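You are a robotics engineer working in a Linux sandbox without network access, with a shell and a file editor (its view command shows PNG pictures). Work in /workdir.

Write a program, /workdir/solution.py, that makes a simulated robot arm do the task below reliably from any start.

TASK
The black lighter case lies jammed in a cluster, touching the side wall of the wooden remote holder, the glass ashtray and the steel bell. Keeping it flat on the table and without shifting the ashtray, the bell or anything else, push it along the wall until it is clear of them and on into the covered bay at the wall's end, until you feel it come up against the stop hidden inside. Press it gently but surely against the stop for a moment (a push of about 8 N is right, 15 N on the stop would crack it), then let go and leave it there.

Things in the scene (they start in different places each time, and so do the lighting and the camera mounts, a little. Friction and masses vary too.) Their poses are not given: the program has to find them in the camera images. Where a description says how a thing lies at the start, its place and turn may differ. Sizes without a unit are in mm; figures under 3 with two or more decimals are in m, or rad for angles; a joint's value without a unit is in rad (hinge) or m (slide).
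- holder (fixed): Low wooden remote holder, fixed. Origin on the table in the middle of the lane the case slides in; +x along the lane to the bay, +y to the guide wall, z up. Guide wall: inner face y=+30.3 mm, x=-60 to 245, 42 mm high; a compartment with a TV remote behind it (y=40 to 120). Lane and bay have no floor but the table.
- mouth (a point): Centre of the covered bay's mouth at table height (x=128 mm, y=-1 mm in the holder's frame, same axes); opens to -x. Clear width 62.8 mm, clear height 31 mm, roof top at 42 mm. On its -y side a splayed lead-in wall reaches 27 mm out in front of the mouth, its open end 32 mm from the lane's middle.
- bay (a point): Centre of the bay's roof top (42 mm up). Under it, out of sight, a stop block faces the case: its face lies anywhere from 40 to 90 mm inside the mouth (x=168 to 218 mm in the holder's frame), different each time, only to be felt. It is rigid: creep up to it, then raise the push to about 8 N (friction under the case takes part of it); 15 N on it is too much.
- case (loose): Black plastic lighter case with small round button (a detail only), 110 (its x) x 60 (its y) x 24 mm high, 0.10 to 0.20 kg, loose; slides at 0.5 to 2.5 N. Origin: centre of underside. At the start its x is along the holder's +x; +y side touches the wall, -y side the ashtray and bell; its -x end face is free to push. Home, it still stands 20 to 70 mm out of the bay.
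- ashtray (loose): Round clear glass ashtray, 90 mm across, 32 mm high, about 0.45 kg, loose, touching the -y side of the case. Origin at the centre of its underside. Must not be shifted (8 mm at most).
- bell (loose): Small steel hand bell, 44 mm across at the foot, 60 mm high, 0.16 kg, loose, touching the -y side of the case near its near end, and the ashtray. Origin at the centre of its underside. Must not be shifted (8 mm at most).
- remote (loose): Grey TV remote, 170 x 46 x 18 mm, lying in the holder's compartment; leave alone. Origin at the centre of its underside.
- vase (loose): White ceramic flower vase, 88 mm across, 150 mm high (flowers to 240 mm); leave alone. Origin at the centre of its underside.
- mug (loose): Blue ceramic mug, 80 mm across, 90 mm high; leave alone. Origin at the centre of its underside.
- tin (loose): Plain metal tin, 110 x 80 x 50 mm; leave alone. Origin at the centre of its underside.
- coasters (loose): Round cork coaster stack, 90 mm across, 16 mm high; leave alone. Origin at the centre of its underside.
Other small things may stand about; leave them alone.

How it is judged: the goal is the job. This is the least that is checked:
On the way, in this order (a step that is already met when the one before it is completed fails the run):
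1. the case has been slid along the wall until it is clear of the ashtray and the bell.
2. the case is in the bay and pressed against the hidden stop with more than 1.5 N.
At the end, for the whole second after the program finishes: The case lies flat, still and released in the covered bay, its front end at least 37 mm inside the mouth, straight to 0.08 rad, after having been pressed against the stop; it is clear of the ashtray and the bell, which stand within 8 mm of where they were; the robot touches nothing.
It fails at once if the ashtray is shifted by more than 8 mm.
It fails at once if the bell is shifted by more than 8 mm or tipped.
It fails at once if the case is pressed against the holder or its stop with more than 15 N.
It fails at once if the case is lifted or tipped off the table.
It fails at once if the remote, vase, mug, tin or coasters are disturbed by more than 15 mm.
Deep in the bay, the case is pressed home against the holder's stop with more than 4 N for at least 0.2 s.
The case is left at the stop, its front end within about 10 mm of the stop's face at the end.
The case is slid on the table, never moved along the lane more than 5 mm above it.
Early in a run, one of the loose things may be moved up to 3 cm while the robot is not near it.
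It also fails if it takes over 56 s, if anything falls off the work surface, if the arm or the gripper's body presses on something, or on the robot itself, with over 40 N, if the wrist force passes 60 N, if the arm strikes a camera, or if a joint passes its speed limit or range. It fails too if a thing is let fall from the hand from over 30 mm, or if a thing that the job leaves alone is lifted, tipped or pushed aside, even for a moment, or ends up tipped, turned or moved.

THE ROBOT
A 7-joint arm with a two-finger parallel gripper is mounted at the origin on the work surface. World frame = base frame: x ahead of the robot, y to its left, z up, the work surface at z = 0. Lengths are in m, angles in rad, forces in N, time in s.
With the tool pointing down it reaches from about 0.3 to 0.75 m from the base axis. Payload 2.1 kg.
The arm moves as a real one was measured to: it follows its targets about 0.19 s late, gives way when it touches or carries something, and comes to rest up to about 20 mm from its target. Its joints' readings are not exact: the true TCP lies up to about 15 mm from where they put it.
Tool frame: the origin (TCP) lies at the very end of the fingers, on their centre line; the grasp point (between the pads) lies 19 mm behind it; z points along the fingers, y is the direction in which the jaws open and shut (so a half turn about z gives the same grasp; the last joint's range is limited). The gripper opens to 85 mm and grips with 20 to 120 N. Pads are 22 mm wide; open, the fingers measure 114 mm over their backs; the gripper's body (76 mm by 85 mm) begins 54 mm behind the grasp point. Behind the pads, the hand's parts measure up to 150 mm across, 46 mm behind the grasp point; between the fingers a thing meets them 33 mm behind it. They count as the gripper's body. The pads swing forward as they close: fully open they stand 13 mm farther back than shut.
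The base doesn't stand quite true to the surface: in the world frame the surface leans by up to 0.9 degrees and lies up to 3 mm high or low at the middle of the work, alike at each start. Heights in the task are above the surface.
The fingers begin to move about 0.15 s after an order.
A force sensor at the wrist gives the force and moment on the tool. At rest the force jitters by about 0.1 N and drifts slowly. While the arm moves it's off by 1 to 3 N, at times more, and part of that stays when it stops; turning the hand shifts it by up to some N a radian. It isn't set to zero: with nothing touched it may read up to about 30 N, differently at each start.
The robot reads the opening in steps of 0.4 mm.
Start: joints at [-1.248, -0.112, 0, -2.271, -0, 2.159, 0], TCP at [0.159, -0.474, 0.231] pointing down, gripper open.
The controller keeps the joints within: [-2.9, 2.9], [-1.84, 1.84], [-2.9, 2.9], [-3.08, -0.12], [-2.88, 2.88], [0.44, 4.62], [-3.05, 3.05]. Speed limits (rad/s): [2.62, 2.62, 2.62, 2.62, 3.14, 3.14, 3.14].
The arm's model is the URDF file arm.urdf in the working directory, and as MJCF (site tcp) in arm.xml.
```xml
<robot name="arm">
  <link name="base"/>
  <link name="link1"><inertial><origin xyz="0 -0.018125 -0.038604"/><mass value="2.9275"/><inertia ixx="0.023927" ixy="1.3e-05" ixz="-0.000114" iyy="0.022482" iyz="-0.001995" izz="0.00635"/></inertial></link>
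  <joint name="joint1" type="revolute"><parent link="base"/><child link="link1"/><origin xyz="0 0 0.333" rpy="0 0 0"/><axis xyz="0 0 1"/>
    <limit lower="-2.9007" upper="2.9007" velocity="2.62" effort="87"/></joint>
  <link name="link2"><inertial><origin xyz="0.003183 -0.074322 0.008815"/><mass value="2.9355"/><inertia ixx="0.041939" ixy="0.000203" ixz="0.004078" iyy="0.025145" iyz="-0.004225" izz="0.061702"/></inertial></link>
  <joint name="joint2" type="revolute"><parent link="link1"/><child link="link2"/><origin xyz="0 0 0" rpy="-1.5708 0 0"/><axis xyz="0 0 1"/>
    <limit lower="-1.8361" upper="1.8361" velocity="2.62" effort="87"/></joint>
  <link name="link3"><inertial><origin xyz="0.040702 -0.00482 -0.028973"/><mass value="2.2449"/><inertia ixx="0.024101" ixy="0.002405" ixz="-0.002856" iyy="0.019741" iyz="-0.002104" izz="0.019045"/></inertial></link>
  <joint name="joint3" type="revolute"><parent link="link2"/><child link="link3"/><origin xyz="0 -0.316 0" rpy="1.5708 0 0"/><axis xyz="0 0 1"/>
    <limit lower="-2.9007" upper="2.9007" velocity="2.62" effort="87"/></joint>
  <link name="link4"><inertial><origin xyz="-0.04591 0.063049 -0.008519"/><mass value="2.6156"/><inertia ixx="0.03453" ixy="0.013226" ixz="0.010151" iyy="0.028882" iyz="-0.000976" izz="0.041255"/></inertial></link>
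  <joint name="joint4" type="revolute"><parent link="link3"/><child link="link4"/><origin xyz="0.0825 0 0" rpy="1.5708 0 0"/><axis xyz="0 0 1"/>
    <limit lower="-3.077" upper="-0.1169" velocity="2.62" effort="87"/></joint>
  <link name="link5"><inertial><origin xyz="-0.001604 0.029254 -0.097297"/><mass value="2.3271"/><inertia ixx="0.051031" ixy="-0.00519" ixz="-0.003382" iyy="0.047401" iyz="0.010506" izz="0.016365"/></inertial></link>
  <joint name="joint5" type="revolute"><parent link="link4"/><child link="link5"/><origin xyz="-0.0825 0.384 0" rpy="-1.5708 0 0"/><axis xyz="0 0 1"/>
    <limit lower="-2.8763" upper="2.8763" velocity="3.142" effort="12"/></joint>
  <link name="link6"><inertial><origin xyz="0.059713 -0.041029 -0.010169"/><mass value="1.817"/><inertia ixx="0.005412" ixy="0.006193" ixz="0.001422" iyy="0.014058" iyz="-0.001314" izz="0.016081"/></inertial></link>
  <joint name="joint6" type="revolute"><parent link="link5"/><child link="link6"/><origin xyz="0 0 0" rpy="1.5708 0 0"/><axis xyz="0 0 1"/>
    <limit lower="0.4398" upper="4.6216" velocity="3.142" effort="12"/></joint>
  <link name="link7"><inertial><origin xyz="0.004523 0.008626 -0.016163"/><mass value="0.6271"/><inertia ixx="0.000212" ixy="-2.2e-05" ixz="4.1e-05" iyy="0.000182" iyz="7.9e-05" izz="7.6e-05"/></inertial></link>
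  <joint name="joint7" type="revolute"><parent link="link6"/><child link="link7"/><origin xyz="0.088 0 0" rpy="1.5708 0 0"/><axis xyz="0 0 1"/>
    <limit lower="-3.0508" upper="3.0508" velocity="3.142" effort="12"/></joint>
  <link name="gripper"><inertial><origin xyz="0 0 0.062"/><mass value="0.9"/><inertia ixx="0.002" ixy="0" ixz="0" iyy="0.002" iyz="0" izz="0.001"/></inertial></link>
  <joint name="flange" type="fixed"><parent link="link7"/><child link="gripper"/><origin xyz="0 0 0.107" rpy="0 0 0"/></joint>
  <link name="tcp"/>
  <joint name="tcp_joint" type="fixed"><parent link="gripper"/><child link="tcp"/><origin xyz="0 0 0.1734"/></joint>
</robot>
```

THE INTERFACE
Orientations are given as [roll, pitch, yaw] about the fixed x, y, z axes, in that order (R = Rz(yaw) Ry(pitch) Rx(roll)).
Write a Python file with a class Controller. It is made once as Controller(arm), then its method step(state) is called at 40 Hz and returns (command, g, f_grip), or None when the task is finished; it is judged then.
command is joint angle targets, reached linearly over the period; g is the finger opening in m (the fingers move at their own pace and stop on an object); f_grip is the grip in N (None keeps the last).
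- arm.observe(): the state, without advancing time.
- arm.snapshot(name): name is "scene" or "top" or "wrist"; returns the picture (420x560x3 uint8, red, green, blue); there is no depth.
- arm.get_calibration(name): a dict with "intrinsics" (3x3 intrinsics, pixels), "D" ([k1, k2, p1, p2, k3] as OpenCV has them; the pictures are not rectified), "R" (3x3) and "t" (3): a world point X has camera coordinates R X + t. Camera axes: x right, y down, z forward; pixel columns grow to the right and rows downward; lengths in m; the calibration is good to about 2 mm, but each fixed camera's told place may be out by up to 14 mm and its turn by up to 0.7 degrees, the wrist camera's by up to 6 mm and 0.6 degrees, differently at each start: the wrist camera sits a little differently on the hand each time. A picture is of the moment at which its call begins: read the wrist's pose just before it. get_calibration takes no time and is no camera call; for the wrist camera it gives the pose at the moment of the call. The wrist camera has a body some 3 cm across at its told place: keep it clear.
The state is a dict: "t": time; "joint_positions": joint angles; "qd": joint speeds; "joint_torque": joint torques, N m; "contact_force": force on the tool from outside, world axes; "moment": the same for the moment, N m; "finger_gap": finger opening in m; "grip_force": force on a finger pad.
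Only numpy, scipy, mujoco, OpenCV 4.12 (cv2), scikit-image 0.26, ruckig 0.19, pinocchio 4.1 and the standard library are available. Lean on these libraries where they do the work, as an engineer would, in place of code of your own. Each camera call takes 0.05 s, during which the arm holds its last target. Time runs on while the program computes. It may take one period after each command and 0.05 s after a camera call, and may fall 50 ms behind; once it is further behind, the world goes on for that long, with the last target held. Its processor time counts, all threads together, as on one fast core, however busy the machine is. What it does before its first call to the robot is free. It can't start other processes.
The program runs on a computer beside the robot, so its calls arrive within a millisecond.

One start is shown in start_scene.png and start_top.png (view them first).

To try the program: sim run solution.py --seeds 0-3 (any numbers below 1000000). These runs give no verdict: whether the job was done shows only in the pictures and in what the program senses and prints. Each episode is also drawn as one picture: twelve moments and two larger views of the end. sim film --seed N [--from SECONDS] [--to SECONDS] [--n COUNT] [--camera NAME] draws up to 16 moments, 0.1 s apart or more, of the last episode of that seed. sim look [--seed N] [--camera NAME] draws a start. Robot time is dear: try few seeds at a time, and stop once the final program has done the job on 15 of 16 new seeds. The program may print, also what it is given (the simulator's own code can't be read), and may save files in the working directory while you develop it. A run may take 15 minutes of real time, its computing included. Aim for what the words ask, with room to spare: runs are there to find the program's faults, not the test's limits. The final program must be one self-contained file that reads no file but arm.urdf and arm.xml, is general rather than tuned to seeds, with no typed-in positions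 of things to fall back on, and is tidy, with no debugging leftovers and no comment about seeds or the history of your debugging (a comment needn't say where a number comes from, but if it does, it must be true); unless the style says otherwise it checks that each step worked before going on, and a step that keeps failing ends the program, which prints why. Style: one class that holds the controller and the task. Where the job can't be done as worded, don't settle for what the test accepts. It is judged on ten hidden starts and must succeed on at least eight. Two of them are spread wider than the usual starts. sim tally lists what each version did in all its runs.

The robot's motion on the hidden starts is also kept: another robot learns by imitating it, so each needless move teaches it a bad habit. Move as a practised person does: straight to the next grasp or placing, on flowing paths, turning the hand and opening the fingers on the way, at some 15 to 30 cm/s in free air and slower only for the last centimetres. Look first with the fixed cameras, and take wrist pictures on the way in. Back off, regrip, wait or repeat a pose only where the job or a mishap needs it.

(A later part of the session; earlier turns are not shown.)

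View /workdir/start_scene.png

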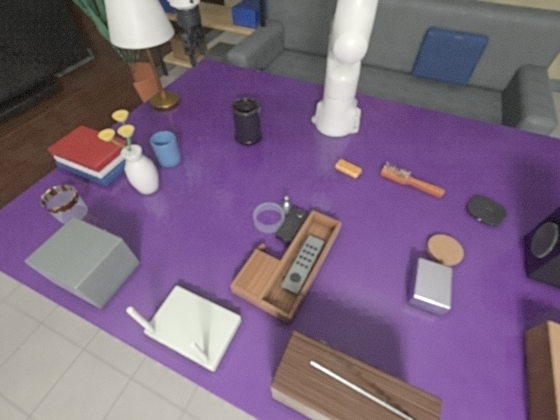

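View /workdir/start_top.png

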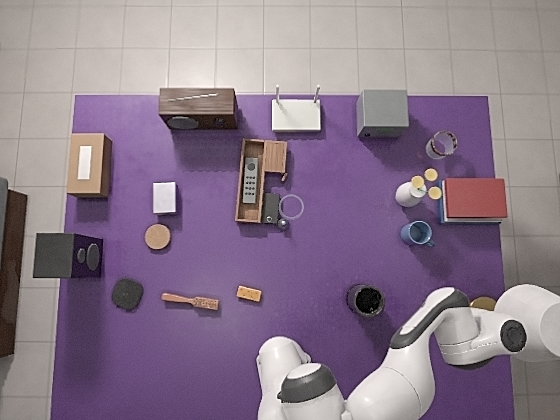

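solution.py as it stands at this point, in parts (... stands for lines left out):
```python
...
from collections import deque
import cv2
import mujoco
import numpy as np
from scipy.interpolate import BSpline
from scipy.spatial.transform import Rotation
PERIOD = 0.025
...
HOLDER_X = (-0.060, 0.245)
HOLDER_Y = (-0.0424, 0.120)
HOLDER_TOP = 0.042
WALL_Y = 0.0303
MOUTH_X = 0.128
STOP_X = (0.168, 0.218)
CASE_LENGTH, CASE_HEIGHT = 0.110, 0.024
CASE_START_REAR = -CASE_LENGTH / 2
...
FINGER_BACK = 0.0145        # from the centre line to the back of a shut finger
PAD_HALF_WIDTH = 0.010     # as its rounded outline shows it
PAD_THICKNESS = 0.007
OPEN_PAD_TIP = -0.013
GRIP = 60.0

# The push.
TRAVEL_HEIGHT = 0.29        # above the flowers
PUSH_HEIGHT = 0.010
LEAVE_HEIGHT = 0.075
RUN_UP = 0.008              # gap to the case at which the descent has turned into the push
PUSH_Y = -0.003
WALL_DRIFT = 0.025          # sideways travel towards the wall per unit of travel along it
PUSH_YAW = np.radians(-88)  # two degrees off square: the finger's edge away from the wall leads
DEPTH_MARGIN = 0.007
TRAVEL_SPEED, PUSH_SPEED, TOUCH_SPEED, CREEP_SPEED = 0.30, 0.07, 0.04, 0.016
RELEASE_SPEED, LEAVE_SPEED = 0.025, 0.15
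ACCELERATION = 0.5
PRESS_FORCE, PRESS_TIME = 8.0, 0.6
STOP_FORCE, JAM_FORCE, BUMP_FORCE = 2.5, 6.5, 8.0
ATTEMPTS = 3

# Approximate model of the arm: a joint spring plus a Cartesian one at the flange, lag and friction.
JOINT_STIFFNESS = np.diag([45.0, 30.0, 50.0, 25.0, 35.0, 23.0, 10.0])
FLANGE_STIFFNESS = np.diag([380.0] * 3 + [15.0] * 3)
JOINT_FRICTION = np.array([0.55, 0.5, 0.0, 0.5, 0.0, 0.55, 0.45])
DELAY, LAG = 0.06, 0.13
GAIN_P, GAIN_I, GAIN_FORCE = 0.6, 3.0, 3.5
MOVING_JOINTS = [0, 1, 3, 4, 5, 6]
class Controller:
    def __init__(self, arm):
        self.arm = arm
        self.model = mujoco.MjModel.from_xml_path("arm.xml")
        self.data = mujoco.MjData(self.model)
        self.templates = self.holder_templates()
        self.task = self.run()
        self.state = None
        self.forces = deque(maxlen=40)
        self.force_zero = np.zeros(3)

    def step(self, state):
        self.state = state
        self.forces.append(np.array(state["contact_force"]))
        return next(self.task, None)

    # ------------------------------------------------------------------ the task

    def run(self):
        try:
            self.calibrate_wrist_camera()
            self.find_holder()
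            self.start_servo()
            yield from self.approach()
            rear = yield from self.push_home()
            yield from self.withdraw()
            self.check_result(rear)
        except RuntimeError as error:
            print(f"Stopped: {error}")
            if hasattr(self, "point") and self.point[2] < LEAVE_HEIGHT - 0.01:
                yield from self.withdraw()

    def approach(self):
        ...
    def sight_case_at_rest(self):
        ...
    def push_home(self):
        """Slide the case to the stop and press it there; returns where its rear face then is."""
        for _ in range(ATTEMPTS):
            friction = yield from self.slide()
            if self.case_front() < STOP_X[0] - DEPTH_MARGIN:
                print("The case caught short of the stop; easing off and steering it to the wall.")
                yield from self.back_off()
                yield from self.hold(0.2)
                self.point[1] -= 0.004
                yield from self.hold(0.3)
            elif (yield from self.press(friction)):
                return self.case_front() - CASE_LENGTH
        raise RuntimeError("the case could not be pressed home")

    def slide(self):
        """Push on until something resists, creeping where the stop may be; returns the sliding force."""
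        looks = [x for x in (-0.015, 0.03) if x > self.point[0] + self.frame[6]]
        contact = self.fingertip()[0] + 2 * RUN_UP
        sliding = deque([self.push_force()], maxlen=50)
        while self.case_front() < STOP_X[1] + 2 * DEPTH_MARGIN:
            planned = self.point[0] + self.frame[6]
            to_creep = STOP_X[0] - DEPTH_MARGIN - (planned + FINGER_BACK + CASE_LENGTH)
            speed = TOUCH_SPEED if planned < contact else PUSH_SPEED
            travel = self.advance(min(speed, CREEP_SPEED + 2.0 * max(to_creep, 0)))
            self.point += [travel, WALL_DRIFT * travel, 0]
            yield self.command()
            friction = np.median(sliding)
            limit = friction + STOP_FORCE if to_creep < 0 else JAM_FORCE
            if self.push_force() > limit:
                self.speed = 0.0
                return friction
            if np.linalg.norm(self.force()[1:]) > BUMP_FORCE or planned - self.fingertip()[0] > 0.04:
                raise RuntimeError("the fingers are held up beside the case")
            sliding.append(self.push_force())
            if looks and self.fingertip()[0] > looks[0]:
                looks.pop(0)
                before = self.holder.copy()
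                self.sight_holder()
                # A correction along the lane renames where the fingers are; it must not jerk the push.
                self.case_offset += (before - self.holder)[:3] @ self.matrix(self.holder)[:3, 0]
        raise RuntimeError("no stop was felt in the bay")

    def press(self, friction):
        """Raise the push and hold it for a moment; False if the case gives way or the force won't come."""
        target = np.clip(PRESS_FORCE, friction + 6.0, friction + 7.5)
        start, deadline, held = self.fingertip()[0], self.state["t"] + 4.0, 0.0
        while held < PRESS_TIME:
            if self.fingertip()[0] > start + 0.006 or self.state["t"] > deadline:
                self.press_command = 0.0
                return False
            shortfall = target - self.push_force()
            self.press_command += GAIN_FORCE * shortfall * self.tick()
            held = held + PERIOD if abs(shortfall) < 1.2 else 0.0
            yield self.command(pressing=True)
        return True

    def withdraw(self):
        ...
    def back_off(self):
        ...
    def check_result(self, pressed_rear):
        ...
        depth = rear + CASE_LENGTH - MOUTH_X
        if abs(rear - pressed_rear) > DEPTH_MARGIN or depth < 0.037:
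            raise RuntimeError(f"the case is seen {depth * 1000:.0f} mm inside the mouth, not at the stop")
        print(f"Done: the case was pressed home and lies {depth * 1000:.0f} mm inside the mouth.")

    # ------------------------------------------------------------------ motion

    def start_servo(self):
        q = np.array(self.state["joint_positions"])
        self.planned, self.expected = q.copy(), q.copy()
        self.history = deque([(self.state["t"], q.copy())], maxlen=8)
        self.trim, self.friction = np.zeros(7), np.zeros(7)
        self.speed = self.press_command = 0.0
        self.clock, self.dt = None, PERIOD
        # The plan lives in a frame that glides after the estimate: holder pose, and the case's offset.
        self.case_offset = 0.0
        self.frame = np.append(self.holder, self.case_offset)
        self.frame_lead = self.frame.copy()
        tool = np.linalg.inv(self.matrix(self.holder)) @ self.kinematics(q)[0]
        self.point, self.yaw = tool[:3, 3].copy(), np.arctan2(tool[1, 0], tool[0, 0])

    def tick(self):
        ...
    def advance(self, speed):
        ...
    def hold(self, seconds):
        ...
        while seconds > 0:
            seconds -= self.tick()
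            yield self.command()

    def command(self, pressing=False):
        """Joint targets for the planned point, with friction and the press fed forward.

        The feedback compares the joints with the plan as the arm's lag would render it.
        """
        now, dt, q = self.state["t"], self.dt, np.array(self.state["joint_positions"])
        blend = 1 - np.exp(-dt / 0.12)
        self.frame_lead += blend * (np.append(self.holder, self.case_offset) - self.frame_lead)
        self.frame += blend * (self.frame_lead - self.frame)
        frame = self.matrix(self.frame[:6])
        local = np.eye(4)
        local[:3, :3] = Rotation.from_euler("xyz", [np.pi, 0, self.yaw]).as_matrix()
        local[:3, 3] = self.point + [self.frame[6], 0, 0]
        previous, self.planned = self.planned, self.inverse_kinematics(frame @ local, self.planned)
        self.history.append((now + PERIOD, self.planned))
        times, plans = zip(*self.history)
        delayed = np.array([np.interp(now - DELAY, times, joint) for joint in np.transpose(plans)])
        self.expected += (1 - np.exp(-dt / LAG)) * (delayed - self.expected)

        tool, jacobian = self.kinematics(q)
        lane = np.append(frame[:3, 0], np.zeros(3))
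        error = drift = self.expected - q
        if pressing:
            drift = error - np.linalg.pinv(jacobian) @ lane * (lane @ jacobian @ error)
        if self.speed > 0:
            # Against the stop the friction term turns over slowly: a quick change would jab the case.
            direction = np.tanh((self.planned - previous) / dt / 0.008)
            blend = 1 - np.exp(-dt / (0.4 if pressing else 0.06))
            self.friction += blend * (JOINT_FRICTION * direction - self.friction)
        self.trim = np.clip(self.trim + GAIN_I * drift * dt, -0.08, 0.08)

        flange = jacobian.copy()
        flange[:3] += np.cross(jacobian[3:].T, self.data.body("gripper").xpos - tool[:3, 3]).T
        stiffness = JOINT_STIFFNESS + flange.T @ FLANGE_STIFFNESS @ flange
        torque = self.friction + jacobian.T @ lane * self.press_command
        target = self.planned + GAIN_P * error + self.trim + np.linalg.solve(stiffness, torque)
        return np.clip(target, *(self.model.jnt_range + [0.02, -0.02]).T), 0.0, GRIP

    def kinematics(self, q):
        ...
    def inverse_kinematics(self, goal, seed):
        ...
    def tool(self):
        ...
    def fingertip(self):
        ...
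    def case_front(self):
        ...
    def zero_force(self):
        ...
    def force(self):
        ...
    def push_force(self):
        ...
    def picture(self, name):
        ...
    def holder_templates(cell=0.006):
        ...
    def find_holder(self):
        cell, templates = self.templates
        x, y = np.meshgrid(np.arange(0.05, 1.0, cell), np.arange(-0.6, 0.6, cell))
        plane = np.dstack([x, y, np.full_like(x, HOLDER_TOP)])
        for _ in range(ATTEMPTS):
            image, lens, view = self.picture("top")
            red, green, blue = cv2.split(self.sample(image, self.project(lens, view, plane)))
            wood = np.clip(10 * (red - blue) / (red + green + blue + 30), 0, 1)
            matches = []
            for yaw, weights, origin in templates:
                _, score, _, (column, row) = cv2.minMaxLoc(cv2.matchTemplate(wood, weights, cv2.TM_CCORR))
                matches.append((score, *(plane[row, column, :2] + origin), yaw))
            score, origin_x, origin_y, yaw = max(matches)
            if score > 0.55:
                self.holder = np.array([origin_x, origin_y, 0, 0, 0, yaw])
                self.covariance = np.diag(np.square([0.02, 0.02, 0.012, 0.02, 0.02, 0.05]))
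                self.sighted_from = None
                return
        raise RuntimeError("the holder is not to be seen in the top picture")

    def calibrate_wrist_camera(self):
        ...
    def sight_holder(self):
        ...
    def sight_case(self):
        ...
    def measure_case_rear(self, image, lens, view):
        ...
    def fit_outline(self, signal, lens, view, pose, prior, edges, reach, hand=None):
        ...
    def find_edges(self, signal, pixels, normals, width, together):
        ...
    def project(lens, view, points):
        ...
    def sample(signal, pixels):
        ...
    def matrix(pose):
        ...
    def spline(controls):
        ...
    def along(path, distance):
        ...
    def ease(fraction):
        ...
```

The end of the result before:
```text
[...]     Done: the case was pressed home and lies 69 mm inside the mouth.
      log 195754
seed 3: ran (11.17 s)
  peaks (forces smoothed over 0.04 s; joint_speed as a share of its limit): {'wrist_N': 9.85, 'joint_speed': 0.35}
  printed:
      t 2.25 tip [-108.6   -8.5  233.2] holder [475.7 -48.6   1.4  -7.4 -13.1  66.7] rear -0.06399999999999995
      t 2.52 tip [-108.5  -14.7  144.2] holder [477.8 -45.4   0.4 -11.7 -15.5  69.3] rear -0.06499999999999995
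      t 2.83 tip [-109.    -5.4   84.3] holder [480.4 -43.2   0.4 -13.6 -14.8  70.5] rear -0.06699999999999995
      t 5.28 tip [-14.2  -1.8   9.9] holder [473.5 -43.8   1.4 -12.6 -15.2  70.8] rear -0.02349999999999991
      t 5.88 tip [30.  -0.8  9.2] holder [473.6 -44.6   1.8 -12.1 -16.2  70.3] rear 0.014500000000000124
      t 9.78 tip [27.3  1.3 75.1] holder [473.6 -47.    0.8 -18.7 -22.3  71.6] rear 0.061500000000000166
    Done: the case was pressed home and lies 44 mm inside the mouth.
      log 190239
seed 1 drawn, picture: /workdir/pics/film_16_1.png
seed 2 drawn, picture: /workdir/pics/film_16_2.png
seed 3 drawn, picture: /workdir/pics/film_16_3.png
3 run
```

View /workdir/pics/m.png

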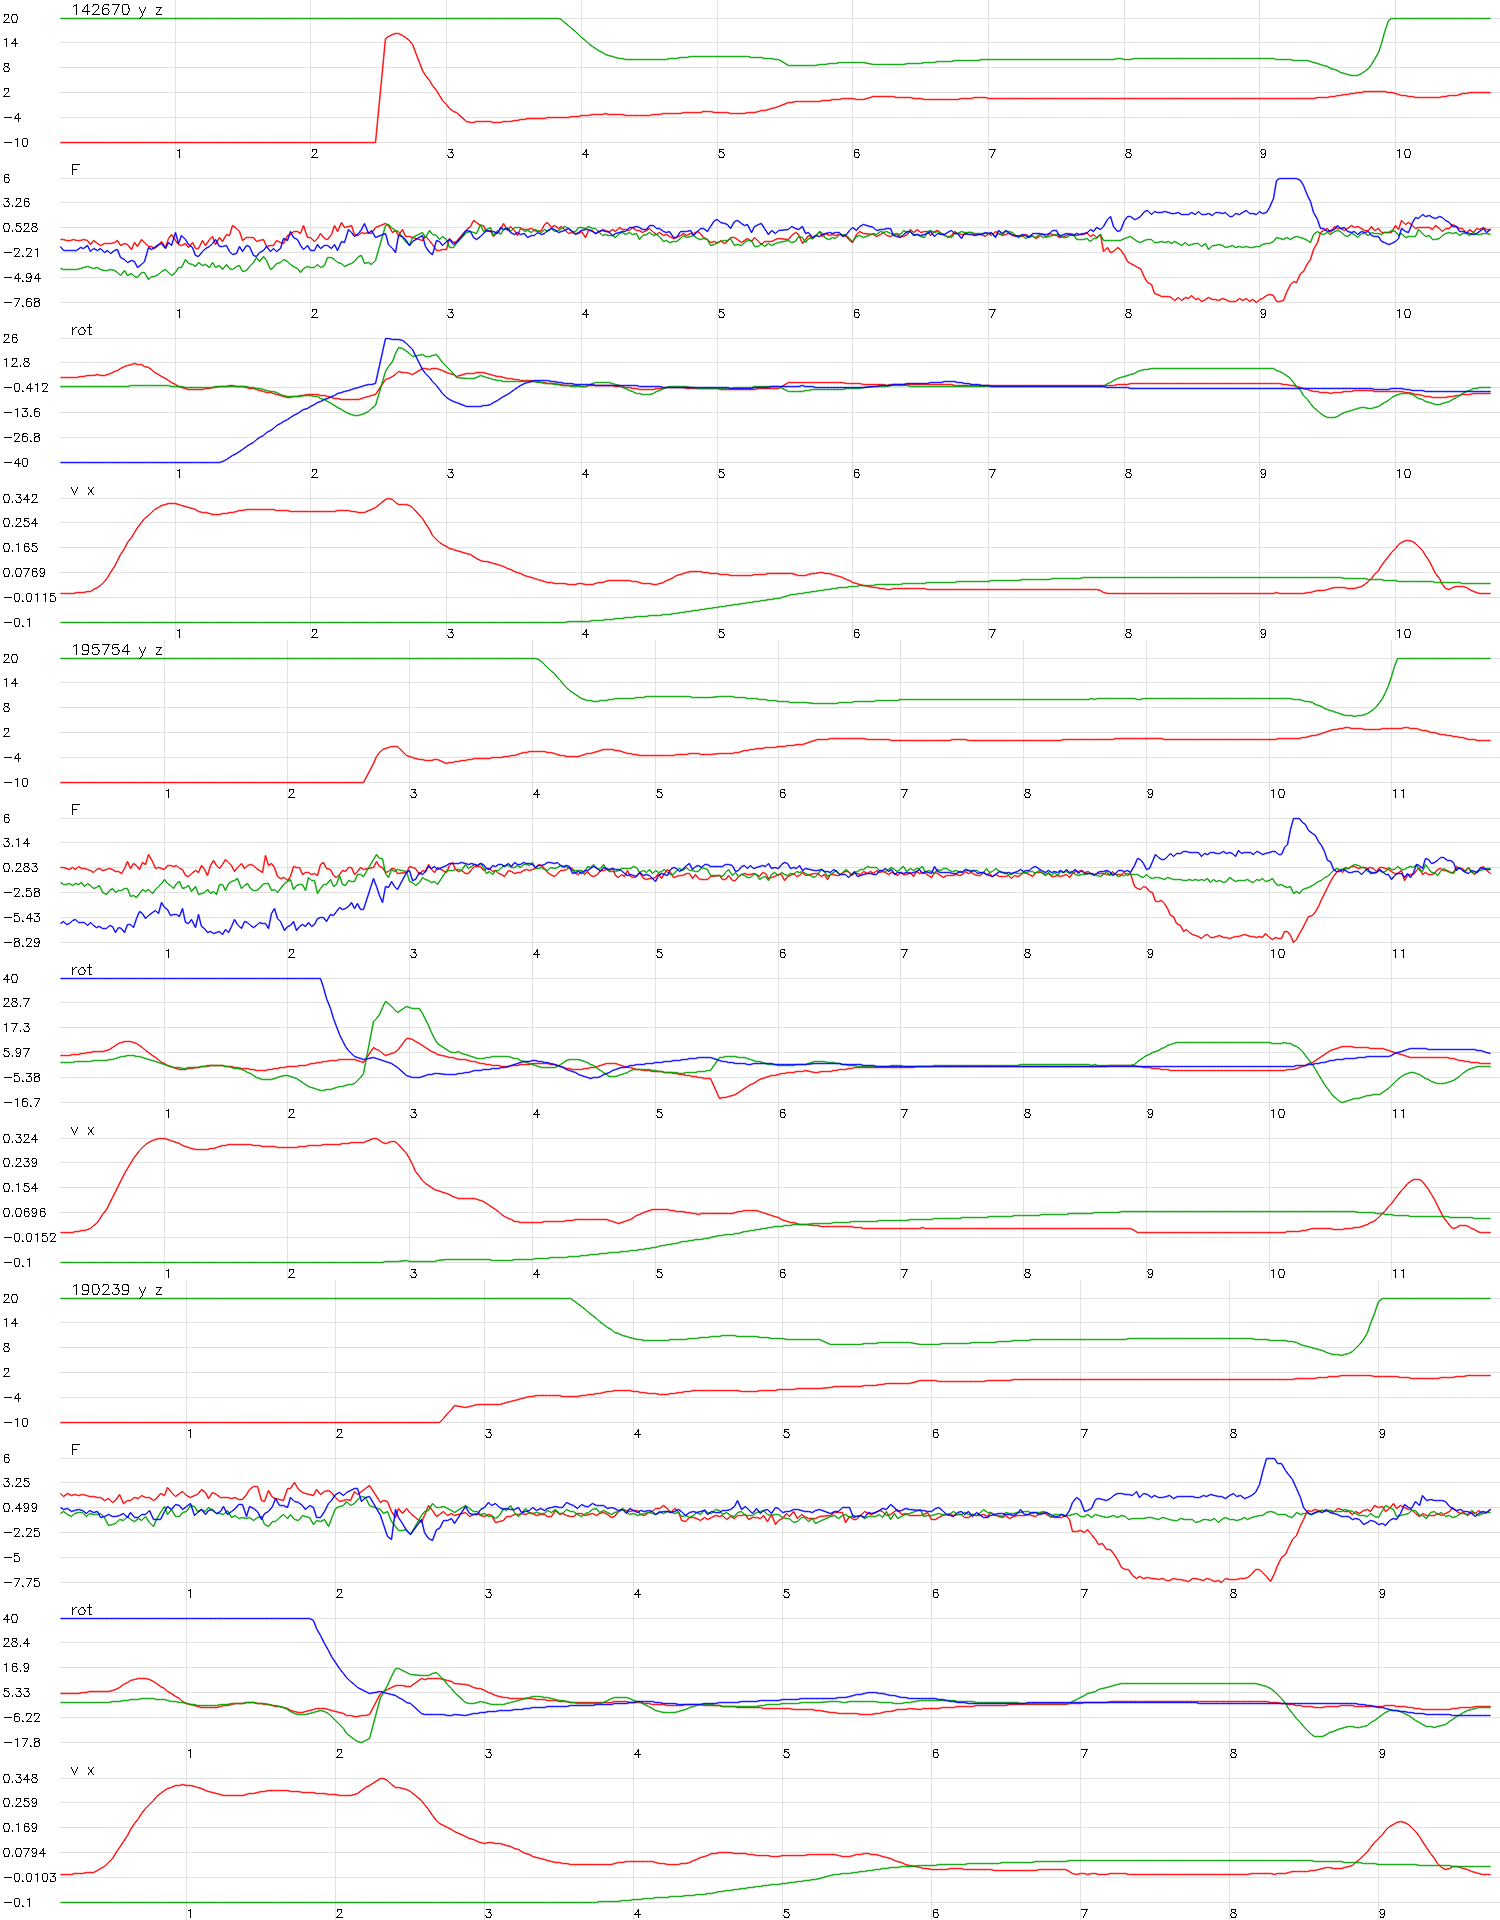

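```bash
cd /workdir; cat > ba.py <<'E'
import pickle,sys,numpy as np,cv2
import solution as S
C=S.Controller; out=[]
for k in sys.argv[1:]:
    D=pickle.load(open(f'data/r{k}.pkl','rb')); a=D['first'][1][...,::-1]; b=D['last'][...,::-1]
    row=[cv2.resize(np.clip(cv2.absdiff(a,b).astype(int)*3,0,255).astype(np.uint8),(400,300))]
    for z in(.032,.055):
      for t,im,lens,V in (D['P'][1],D['P'][-1]):
        gx,gy=np.meshgrid(np.arange(-.1,.08,.0005),np.arange(.03,-.12,-.0005))
        r=C.sample(im,C.project(lens,V,np.dstack([gx,gy,gx*0+z])))[...,::-1].copy(); r[::40,::2]=255; r[::2,::40]=255; row.append(r)
    out.append(np.hstack(row))
cv2.imwrite('pics/m2.png',np.vstack(out))
E
python ba.py 177124 $(grep -oP 'log \K\d+' out.txt)
```

View /workdir/pics/m2.png

View /workdir/pics/film_16_3.png

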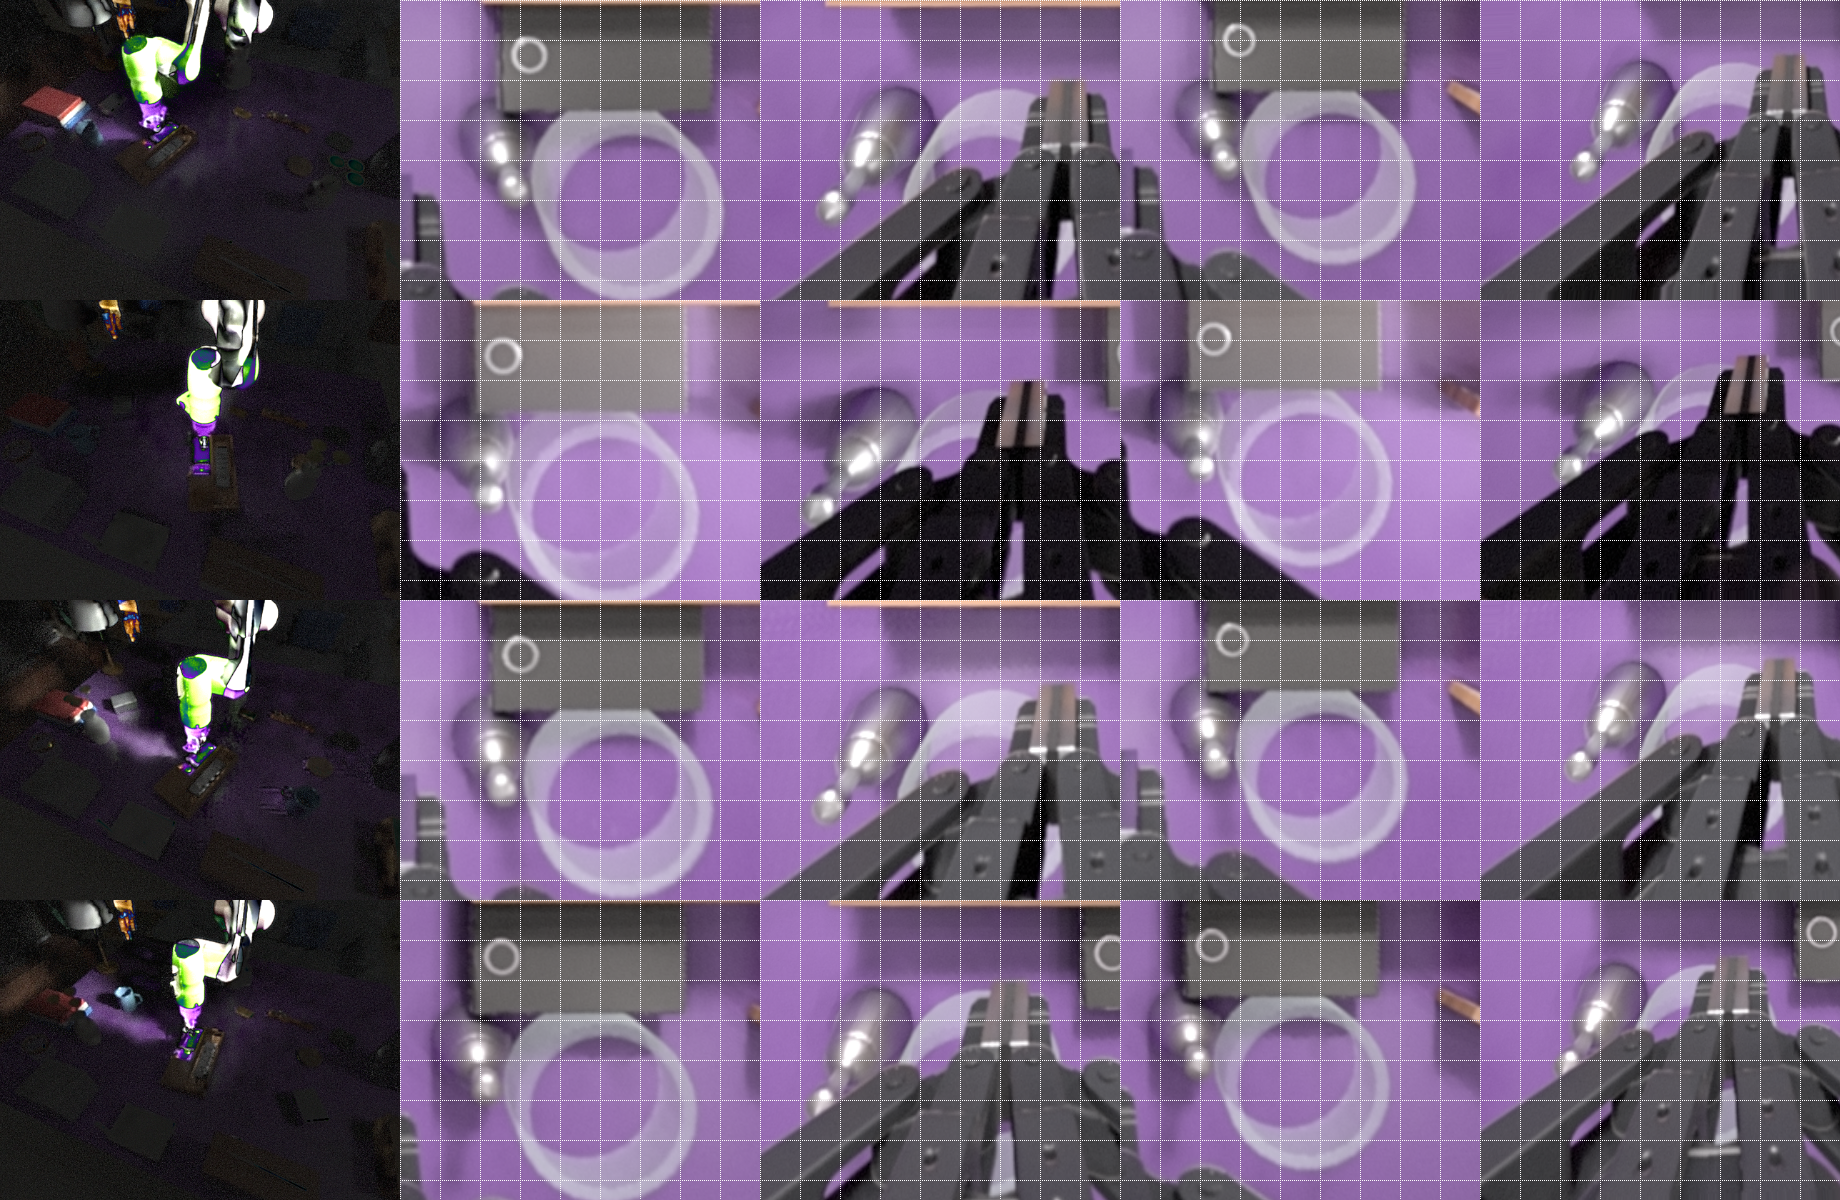

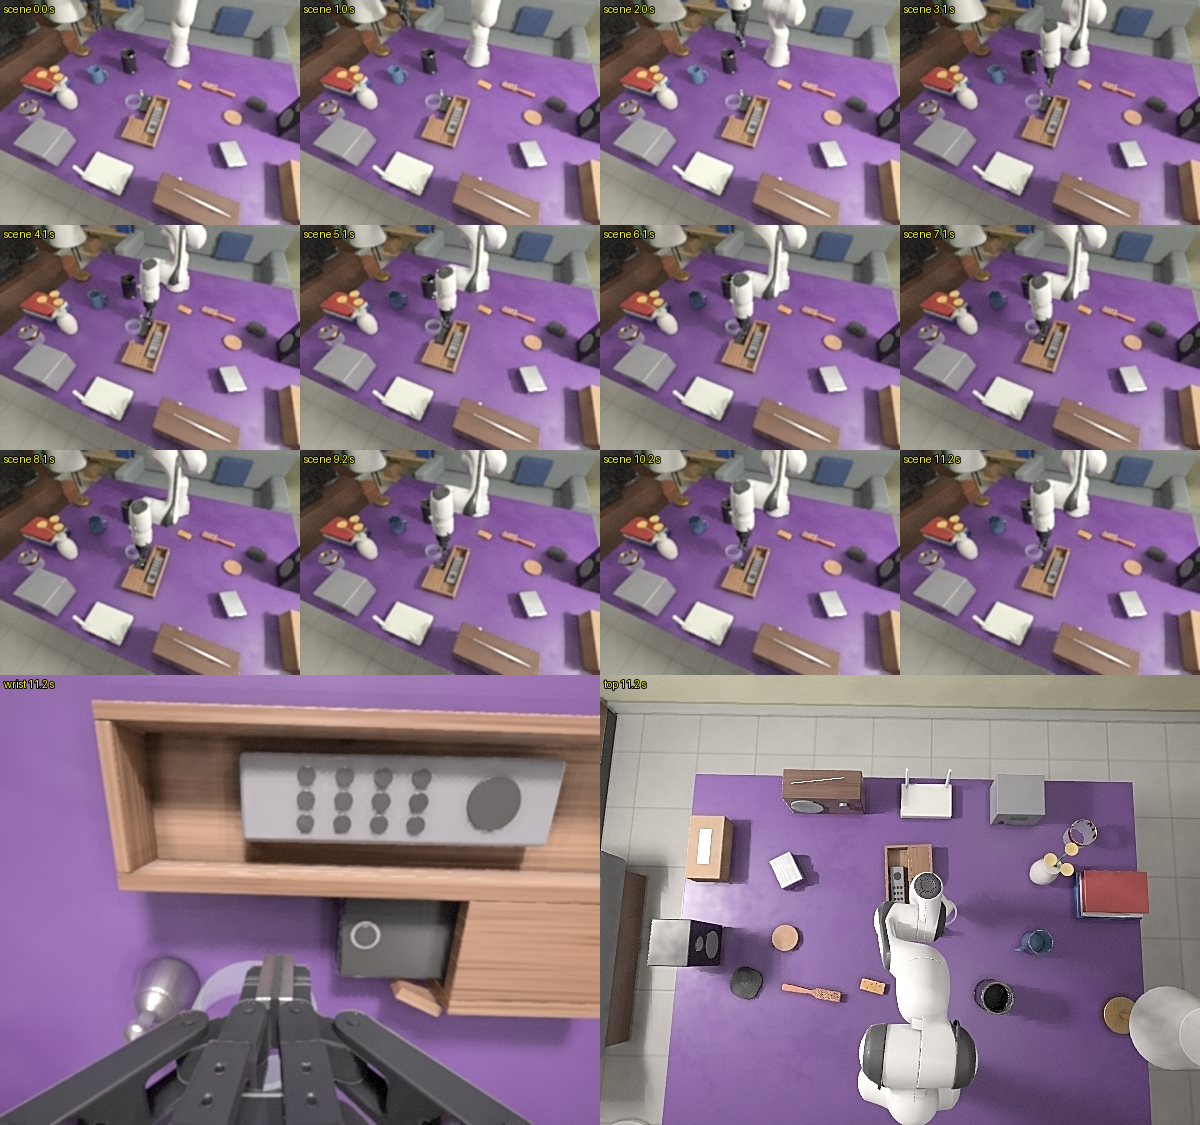

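```bash
cd /workdir; python - <<'E'
s=open('solution.py').read()
def rep(a,b):
    global s
    assert s.count(a)==1,a
    s=s.replace(a,b)
rep('''        self.force_zero = np.zeros(3)

''','''        self.force_zero = np.zeros(3)
        self.sliding_forces = deque([0.0], maxlen=50)
        self.mount = None           # tool frame to wrist camera
        self.holder = None          # position and rotation vector, in the world as the joints read it
        self.covariance = None
        self.sighted_from = None
        self.point = None           # planned place of the fingertips

''')
rep('''                self.sighted_from = None
                return''','''                return''')
rep('hasattr(self, "point") and','self.point is not None and')
rep('''            friction = yield from self.slide()
            if self.case_front() < STOP_X[0] - DEPTH_MARGIN:''','''            yield from self.slide()
            if self.case_front() < STOP_X[0] - 2 * DEPTH_MARGIN:''')
rep("self.press(friction))","self.press())")
rep("creeping where the stop may be; returns the sliding force.","creeping where the stop may be.")
rep('''        sliding = deque([self.push_force()], maxlen=50)
''','')
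rep('''            friction = np.median(sliding)
            limit = friction + STOP_FORCE if to_creep < 0 else JAM_FORCE
''','''            limit = np.median(self.sliding_forces) + STOP_FORCE if to_creep < 0 else JAM_FORCE
''')
rep("                return friction\n","                return\n")
rep('''            sliding.append(self.push_force())
''','''            if self.fingertip()[0] > contact:
                self.sliding_forces.append(self.push_force())
''')
rep("def press(self, friction):","def press(self):")
rep('''        target = np.clip(''','''        friction = np.median(self.sliding_forces)
        target = np.clip(''')
rep("(0.4 if pressing","(0.55 if pressing")
rep("STOP_FORCE, JAM_FORCE, BUMP_FORCE = 2.5, 6.5, 8.0","""STOP_FORCE = 2.5            # rise over the sliding force that means the stop
JAM_FORCE = 6.5             # push at which the case counts as caught before it can be at the stop
BUMP_FORCE = 8.0            # force from a direction in which nothing should touch the fingers""")
rep("DEPTH_MARGIN = 0.007","DEPTH_MARGIN = 0.007        # allowance for error in the case's place along the lane")
rep('''    def start_servo(self):
''','''    def start_servo(self):
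        """Begin the plan and the servo's states at the pose the arm is in."""
''')
rep('''        The feedback compares the joints with the plan as the arm's lag would render it.
''','''        The feedback compares the joints with the plan as the arm's lag would render it. While pressing,
        the error along the lane is kept out of the integral, which would wind up against the stop.
''')
open('solution.py','w').write(s)
E
cat >> sur.py <<'E'
print('jam'); go(np.array([.5,0,0,0,0,0]),.128,1.5)
print('nostop'); go(np.array([.5,0,0,0,0,0]),.3,1.5)
print('wide'); go(np.array([.40,-.2,0,0,0,.8]),.19,2.5); go(np.array([.6,.2,0,0,0,-.8]),.19,2.5); go(np.array([.38,0,0,0,0,0.]),.19,2.5); go(np.array([.63,0.1,0,0,0,0.2]),.218,2.5)
E
python sur.py; sed -n 55,205p solution.py; awk 'length>120' solution.py
```

```text
Done: the case was pressed home and lies 72 mm inside the mouth.
T 11.5 peak 8.2 y -0.004029020248244515 0.0012823743160776011 zmin 0.008085273471541615
Done: the case was pressed home and lies 40 mm inside the mouth.
T 9.2 peak 9.2 y -0.004048703291626815 0.0003795437342950132 zmin 0.00790107112044644
Done: the case was pressed home and lies 90 mm inside the mouth.
T 13.2 peak 8.2 y -0.005404084871329275 0.003634483629515236 zmin 0.008509162812285085
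jam
The case caught short of the stop; easing off and steering it to the wall.
The case caught short of the stop; easing off and steering it to the wall.
The case caught short of the stop; easing off and steering it to the wall.
Stopped: the case could not be pressed home
T 13.6 peak 11.8 y -0.010743364684802605 -0.00035378379085662177 zmin 0.0036121782266140823
nostop
Stopped: no stop was felt in the bay
T 12.3 peak 1.5 y -0.004274134896872101 0.0014913514077991871 zmin 0.007935486565759098
wide
Done: the case was pressed home and lies 62 mm inside the mouth.
T 10.0 peak 8.7 y -0.0041572177443922045 0.0010979821467741542 zmin 0.009046347793828735
Done: the case was pressed home and lies 62 mm inside the mouth.
T 11.8 peak 8.7 y -0.004470255750037023 0.003294351177339472 zmin 0.009024824734072012
Stopped: the lane is out of the arm's reach
JOINT_FRICTION = np.array([0.55, 0.5, 0.0, 0.5, 0.0, 0.55, 0.45])
DELAY, LAG = 0.06, 0.13
GAIN_P, GAIN_I, GAIN_FORCE = 0.6, 3.0, 3.5
MOVING_JOINTS = [0, 1, 3, 4, 5, 6]


class Controller:
    def __init__(self, arm):
        self.arm = arm
        self.model = mujoco.MjModel.from_xml_path("arm.xml")
        self.data = mujoco.MjData(self.model)
        self.templates = self.holder_templates()
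        self.task = self.run()
        self.state = None
        self.forces = deque(maxlen=40)
        self.force_zero = np.zeros(3)
        self.sliding_forces = deque([0.0], maxlen=50)
        self.mount = None           # tool frame to wrist camera
        self.holder = None          # position and rotation vector, in the world as the joints read it
        self.covariance = None
        self.sighted_from = None
        self.point = None           # planned place of the fingertips

    def step(self, state):
        self.state = state
        self.forces.append(np.array(state["contact_force"]))
        return next(self.task, None)

    # ------------------------------------------------------------------ the task

    def run(self):
        try:
            self.calibrate_wrist_camera()
            self.find_holder()
            self.start_servo()
            yield from self.approach()
            rear = yield from self.push_home()
            yield from self.withdraw()
            self.check_result(rear)
        except RuntimeError as error:
            print(f"Stopped: {error}")
            if self.point is not None and self.point[2] < LEAVE_HEIGHT - 0.01:
                yield from self.withdraw()

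    def approach(self):
        """One arc over the clutter and down behind the case, ending in the direction of the push."""
        end = np.array([CASE_START_REAR - FINGER_BACK - RUN_UP, PUSH_Y, PUSH_HEIGHT])
        start, start_yaw = self.point.copy(), self.yaw
        above = np.array([end[0] - 0.03, end[1], TRAVEL_HEIGHT])
        across = np.array([*(above - start)[:2], 0.0])
        high = np.array([*start[:2], TRAVEL_HEIGHT])
        path = self.spline([start, high + 0.12 * across, high + 0.7 * across, above,
                            end + [-0.022, 0, 0.12], end + [-0.02, 0, 0.03], end + [-0.016, 0, 0], end])
        turn = (PUSH_YAW - start_yaw + np.pi) % (2 * np.pi) - np.pi
        look_heights = [0.24, 0.15, 0.085]
        done, length, sightings = 0.0, path[0][-1], 0
        while done < length:
            done += self.advance(min(TRAVEL_SPEED, TOUCH_SPEED + 1.8 * max(length - done - 0.02, 0)))
            self.point = self.along(path, done)
            self.yaw = start_yaw + turn * self.ease(done / (0.7 * length))
            yield self.command()
            height = self.fingertip()[2]
            if look_heights and done > length / 2 and height < look_heights[0]:
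                look_heights.pop(0)
                sightings += self.sight_case()
                self.zero_force()
                if not look_heights and not sightings:
                    yield from self.sight_case_at_rest()
            if not look_heights and np.linalg.norm(self.force()) > BUMP_FORCE:
                raise RuntimeError("the fingers bumped into something on the way down")
        self.zero_force()

    def sight_case_at_rest(self):
        for _ in range(ATTEMPTS):
            yield from self.hold(0.4)
            if self.sight_case():
                return
        raise RuntimeError("the wrist camera cannot make out the holder and the case")

    def push_home(self):
        """Slide the case to the stop and press it there; returns where its rear face then is."""
        for _ in range(ATTEMPTS):
            yield from self.slide()
            if self.case_front() < STOP_X[0] - 2 * DEPTH_MARGIN:
                print("The case caught short of the stop; easing off and steering it to the wall.")
                yield from self.back_off()
                yield from self.hold(0.2)
                self.point[1] -= 0.004
                yield from self.hold(0.3)
            elif (yield from self.press()):
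                return self.case_front() - CASE_LENGTH
        raise RuntimeError("the case could not be pressed home")

    def slide(self):
        """Push on until something resists, creeping where the stop may be."""
        looks = [x for x in (-0.015, 0.03) if x > self.point[0] + self.frame[6]]
        contact = self.fingertip()[0] + 2 * RUN_UP
        while self.case_front() < STOP_X[1] + 2 * DEPTH_MARGIN:
            planned = self.point[0] + self.frame[6]
            to_creep = STOP_X[0] - DEPTH_MARGIN - (planned + FINGER_BACK + CASE_LENGTH)
            speed = TOUCH_SPEED if planned < contact else PUSH_SPEED
            travel = self.advance(min(speed, CREEP_SPEED + 2.0 * max(to_creep, 0)))
            self.point += [travel, WALL_DRIFT * travel, 0]
            yield self.command()
            limit = np.median(self.sliding_forces) + STOP_FORCE if to_creep < 0 else JAM_FORCE
            if self.push_force() > limit:
                self.speed = 0.0
                return
            if np.linalg.norm(self.force()[1:]) > BUMP_FORCE or planned - self.fingertip()[0] > 0.04:
                raise RuntimeError("the fingers are held up beside the case")
            if self.fingertip()[0] > contact:
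                self.sliding_forces.append(self.push_force())
            if looks and self.fingertip()[0] > looks[0]:
                looks.pop(0)
                before = self.holder.copy()
                self.sight_holder()
                # A correction along the lane renames where the fingers are; it must not jerk the push.
                self.case_offset += (before - self.holder)[:3] @ self.matrix(self.holder)[:3, 0]
        raise RuntimeError("no stop was felt in the bay")

    def press(self):
        """Raise the push and hold it for a moment; False if the case gives way or the force won't come."""
        friction = np.median(self.sliding_forces)
        target = np.clip(PRESS_FORCE, friction + 6.0, friction + 7.5)
        start, deadline, held = self.fingertip()[0], self.state["t"] + 4.0, 0.0
        while held < PRESS_TIME:
            if self.fingertip()[0] > start + 0.006 or self.state["t"] > deadline:
                self.press_command = 0.0
                return False
            shortfall = target - self.push_force()
            self.press_command += GAIN_FORCE * shortfall * self.tick()
            held = held + PERIOD if abs(shortfall) < 1.2 else 0.0
            yield self.command(pressing=True)
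        return True

    def withdraw(self):
        """Back off level until the fingers are free, so as not to drag the case's end up, then rise."""
        yield from self.back_off()
        start = self.point.copy()
        top = np.array([start[0] - 0.008, start[1], LEAVE_HEIGHT])
        path = self.spline([start, [top[0], start[1], start[2] + 0.008], top])
        done, length = 0.0, path[0][-1]
        while done < length:
            done += self.advance(min(LEAVE_SPEED, CREEP_SPEED + 4.0 * (length - done)))
            self.point = self.along(path, done)
            yield self.command()
        yield from self.hold(0.3)

    def back_off(self):
        """Let the press fade and move straight back until the fingers have left the case."""
        free, limit = self.fingertip()[0] - 0.0015, self.point[0] - 0.035
Traceback (most recent call last):
  File "/workdir/sur.py", line 31, in <module>
    print('wide'); go(np.array([.40,-.2,0,0,0,.8]),.19,2.5); go(np.array([.6,.2,0,0,0,-.8]),.19,2.5); go(np.array([.38,0,0,0,0,0.]),.19,2.5); go(np.array([.63,0.1,0,0,0,0.2]),.218,2.5)
                                                                                                      ~~^^^^^^^^^^^^^^^^^^^^^^^^^^^^^^^^^^^^
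  File "/workdir/sur.py", line 26, in go
    L=np.array(L); k=(L[:,3]<.03); print('T %.1f peak %.1f'%(d.time,L[:,4].max()),'y',L[k,2].min(),L[k,2].max(),'zmin',L[:,3].min())
                                                                                      ~~~~~~~~~~^^
ValueError: zero-size array to reduction operation minimum which has no identity
```

```bash
cd /workdir; cat > reach.py <<'E'
import numpy as np, solution as S, itertools
q0=np.array([-1.248,-.112,0,-2.271,0,2.159,0])
class C(S.Controller):
    holder_templates=staticmethod(lambda:None)
    def sight_case(s): return True
for x in(.38,.41,.44,.47,.6):
    r=[]
    for y,yaw in itertools.product((-.22,0,.12,.25),(-.7,0,.7)):
        c=C(None); c.state=dict(t=0,joint_positions=q0); c.forces.append(np.zeros(3)); c.holder=np.array([x,y,0,0,0,yaw]); c.start_servo(); Q=[]
        try:
            for o in c.approach(): c.state=dict(t=c.state['t']+.025,joint_positions=c.planned); Q.append(c.planned)
            Q=np.array(Q); r.append('%.2f/%.1f'%(Q[:,3].min(),abs(np.diff(Q,axis=0)).max()*40))
        except RuntimeError: r.append('FAIL')
    print(x,*r)
E
python reach.py; python - <<'E'
s=open('solution.py').read()
def rep(a,b):
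    global s
    assert s.count(a)==1,a
    s=s.replace(a,b)
rep('''        path = self.spline([start, high + 0.12 * across, high + 0.7 * across, above,
''','''        midway = high + 0.65 * across
        outward = (midway - np.linalg.inv(self.matrix(self.holder))[:3, 3]) * [1, 1, 0]
        midway += outward * max(TRAVEL_RADIUS / np.linalg.norm(outward) - 1, 0)
        path = self.spline([start, high + 0.12 * across, midway, above,
''')
rep("PUSH_HEIGHT = 0.010","TRAVEL_RADIUS = 0.39        # the travel bows out towards this distance from the base's axis\nPUSH_HEIGHT = 0.010")
rep("end[0] - 0.03, end[1]","end[0] - 0.022, end[1]")
open('solution.py','w').write(s)
E
echo; python reach.py; python sur.py | tail -8
```

```text
0.38 -2.91/1.8 -2.85/1.1 -2.67/0.9 -3.01/1.8 FAIL -2.99/1.1 -2.88/1.8 -3.02/1.4 -3.00/1.1 FAIL -2.84/1.5 -2.86/1.2
0.41 -2.82/1.7 -2.78/1.0 -2.60/0.9 -2.92/1.7 -3.00/1.2 -2.90/1.1 -2.79/1.7 -2.93/1.3 -2.91/1.1 -2.80/1.8 -2.81/1.4 -2.78/1.1
0.44 -2.74/1.7 -2.70/1.0 -2.52/0.8 -2.83/1.7 -2.91/1.2 -2.81/1.0 -2.74/1.7 -2.85/1.2 -2.82/1.0 -2.77/1.7 -2.78/1.3 -2.73/1.0
0.47 -2.65/1.7 -2.62/1.0 -2.44/0.8 -2.73/1.6 -2.82/1.1 -2.72/0.9 -2.70/1.6 -2.76/1.2 -2.73/0.9 -2.74/1.6 -2.75/1.2 -2.69/1.0
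0.6 -2.31/1.5 -2.27/0.9 -2.27/0.7 -2.49/1.5 -2.46/1.0 -2.37/0.7 -2.56/1.5 -2.54/1.0 -2.47/0.7 -2.62/1.5 -2.61/1.1 -2.55/0.8

0.38 -2.91/1.7 -2.85/1.1 -2.67/0.9 -3.01/1.6 FAIL -2.99/1.1 -2.88/1.5 -3.02/1.1 -3.00/1.1 FAIL -2.81/1.1 -2.86/1.0
0.41 -2.82/1.7 -2.78/1.0 -2.60/0.9 -2.92/1.6 -3.00/1.1 -2.90/1.1 -2.79/1.5 -2.93/1.1 -2.91/1.1 -2.68/1.6 -2.73/1.1 -2.78/1.0
0.44 -2.74/1.7 -2.70/1.0 -2.52/0.8 -2.83/1.6 -2.91/1.1 -2.81/1.0 -2.71/1.5 -2.85/1.1 -2.82/1.0 -2.67/1.5 -2.66/1.1 -2.69/0.9
0.47 -2.65/1.7 -2.62/1.0 -2.44/0.8 -2.73/1.6 -2.82/1.0 -2.72/0.9 -2.62/1.5 -2.76/1.0 -2.73/0.9 -2.66/1.5 -2.63/1.1 -2.61/0.9
0.6 -2.30/1.5 -2.27/0.9 -2.27/0.7 -2.48/1.5 -2.45/1.0 -2.37/0.7 -2.55/1.5 -2.54/1.0 -2.47/0.7 -2.62/1.4 -2.60/1.0 -2.55/0.8
Stopped: no stop was felt in the bay
T 12.3 peak 1.5 y -0.0042297313072654115 0.0014942546969869495 zmin 0.007935473497253348
wide
Done: the case was pressed home and lies 62 mm inside the mouth.
T 10.0 peak 8.7 y -0.004136948818017191 0.0011542487095060506 zmin 0.00899247511983614
Done: the case was pressed home and lies 62 mm inside the mouth.
T 11.6 peak 8.5 y -0.00447643240294789 0.003070252748302551 zmin 0.00924348512410239
Stopped: the lane is out of the arm's reach
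Traceback (most recent call last):
  File "/workdir/sur.py", line 31, in <module>
    print('wide'); go(np.array([.40,-.2,0,0,0,.8]),.19,2.5); go(np.array([.6,.2,0,0,0,-.8]),.19,2.5); go(np.array([.38,0,0,0,0,0.]),.19,2.5); go(np.array([.63,0.1,0,0,0,0.2]),.218,2.5)
                                                                                                      ~~^^^^^^^^^^^^^^^^^^^^^^^^^^^^^^^^^^^^
  File "/workdir/sur.py", line 26, in go
    L=np.array(L); k=(L[:,3]<.03); print('T %.1f peak %.1f'%(d.time,L[:,4].max()),'y',L[k,2].min(),L[k,2].max(),'zmin',L[:,3].min())
                                                                                      ~~~~~~~~~~^^
ValueError: zero-size array to reduction operation minimum which has no identity
```

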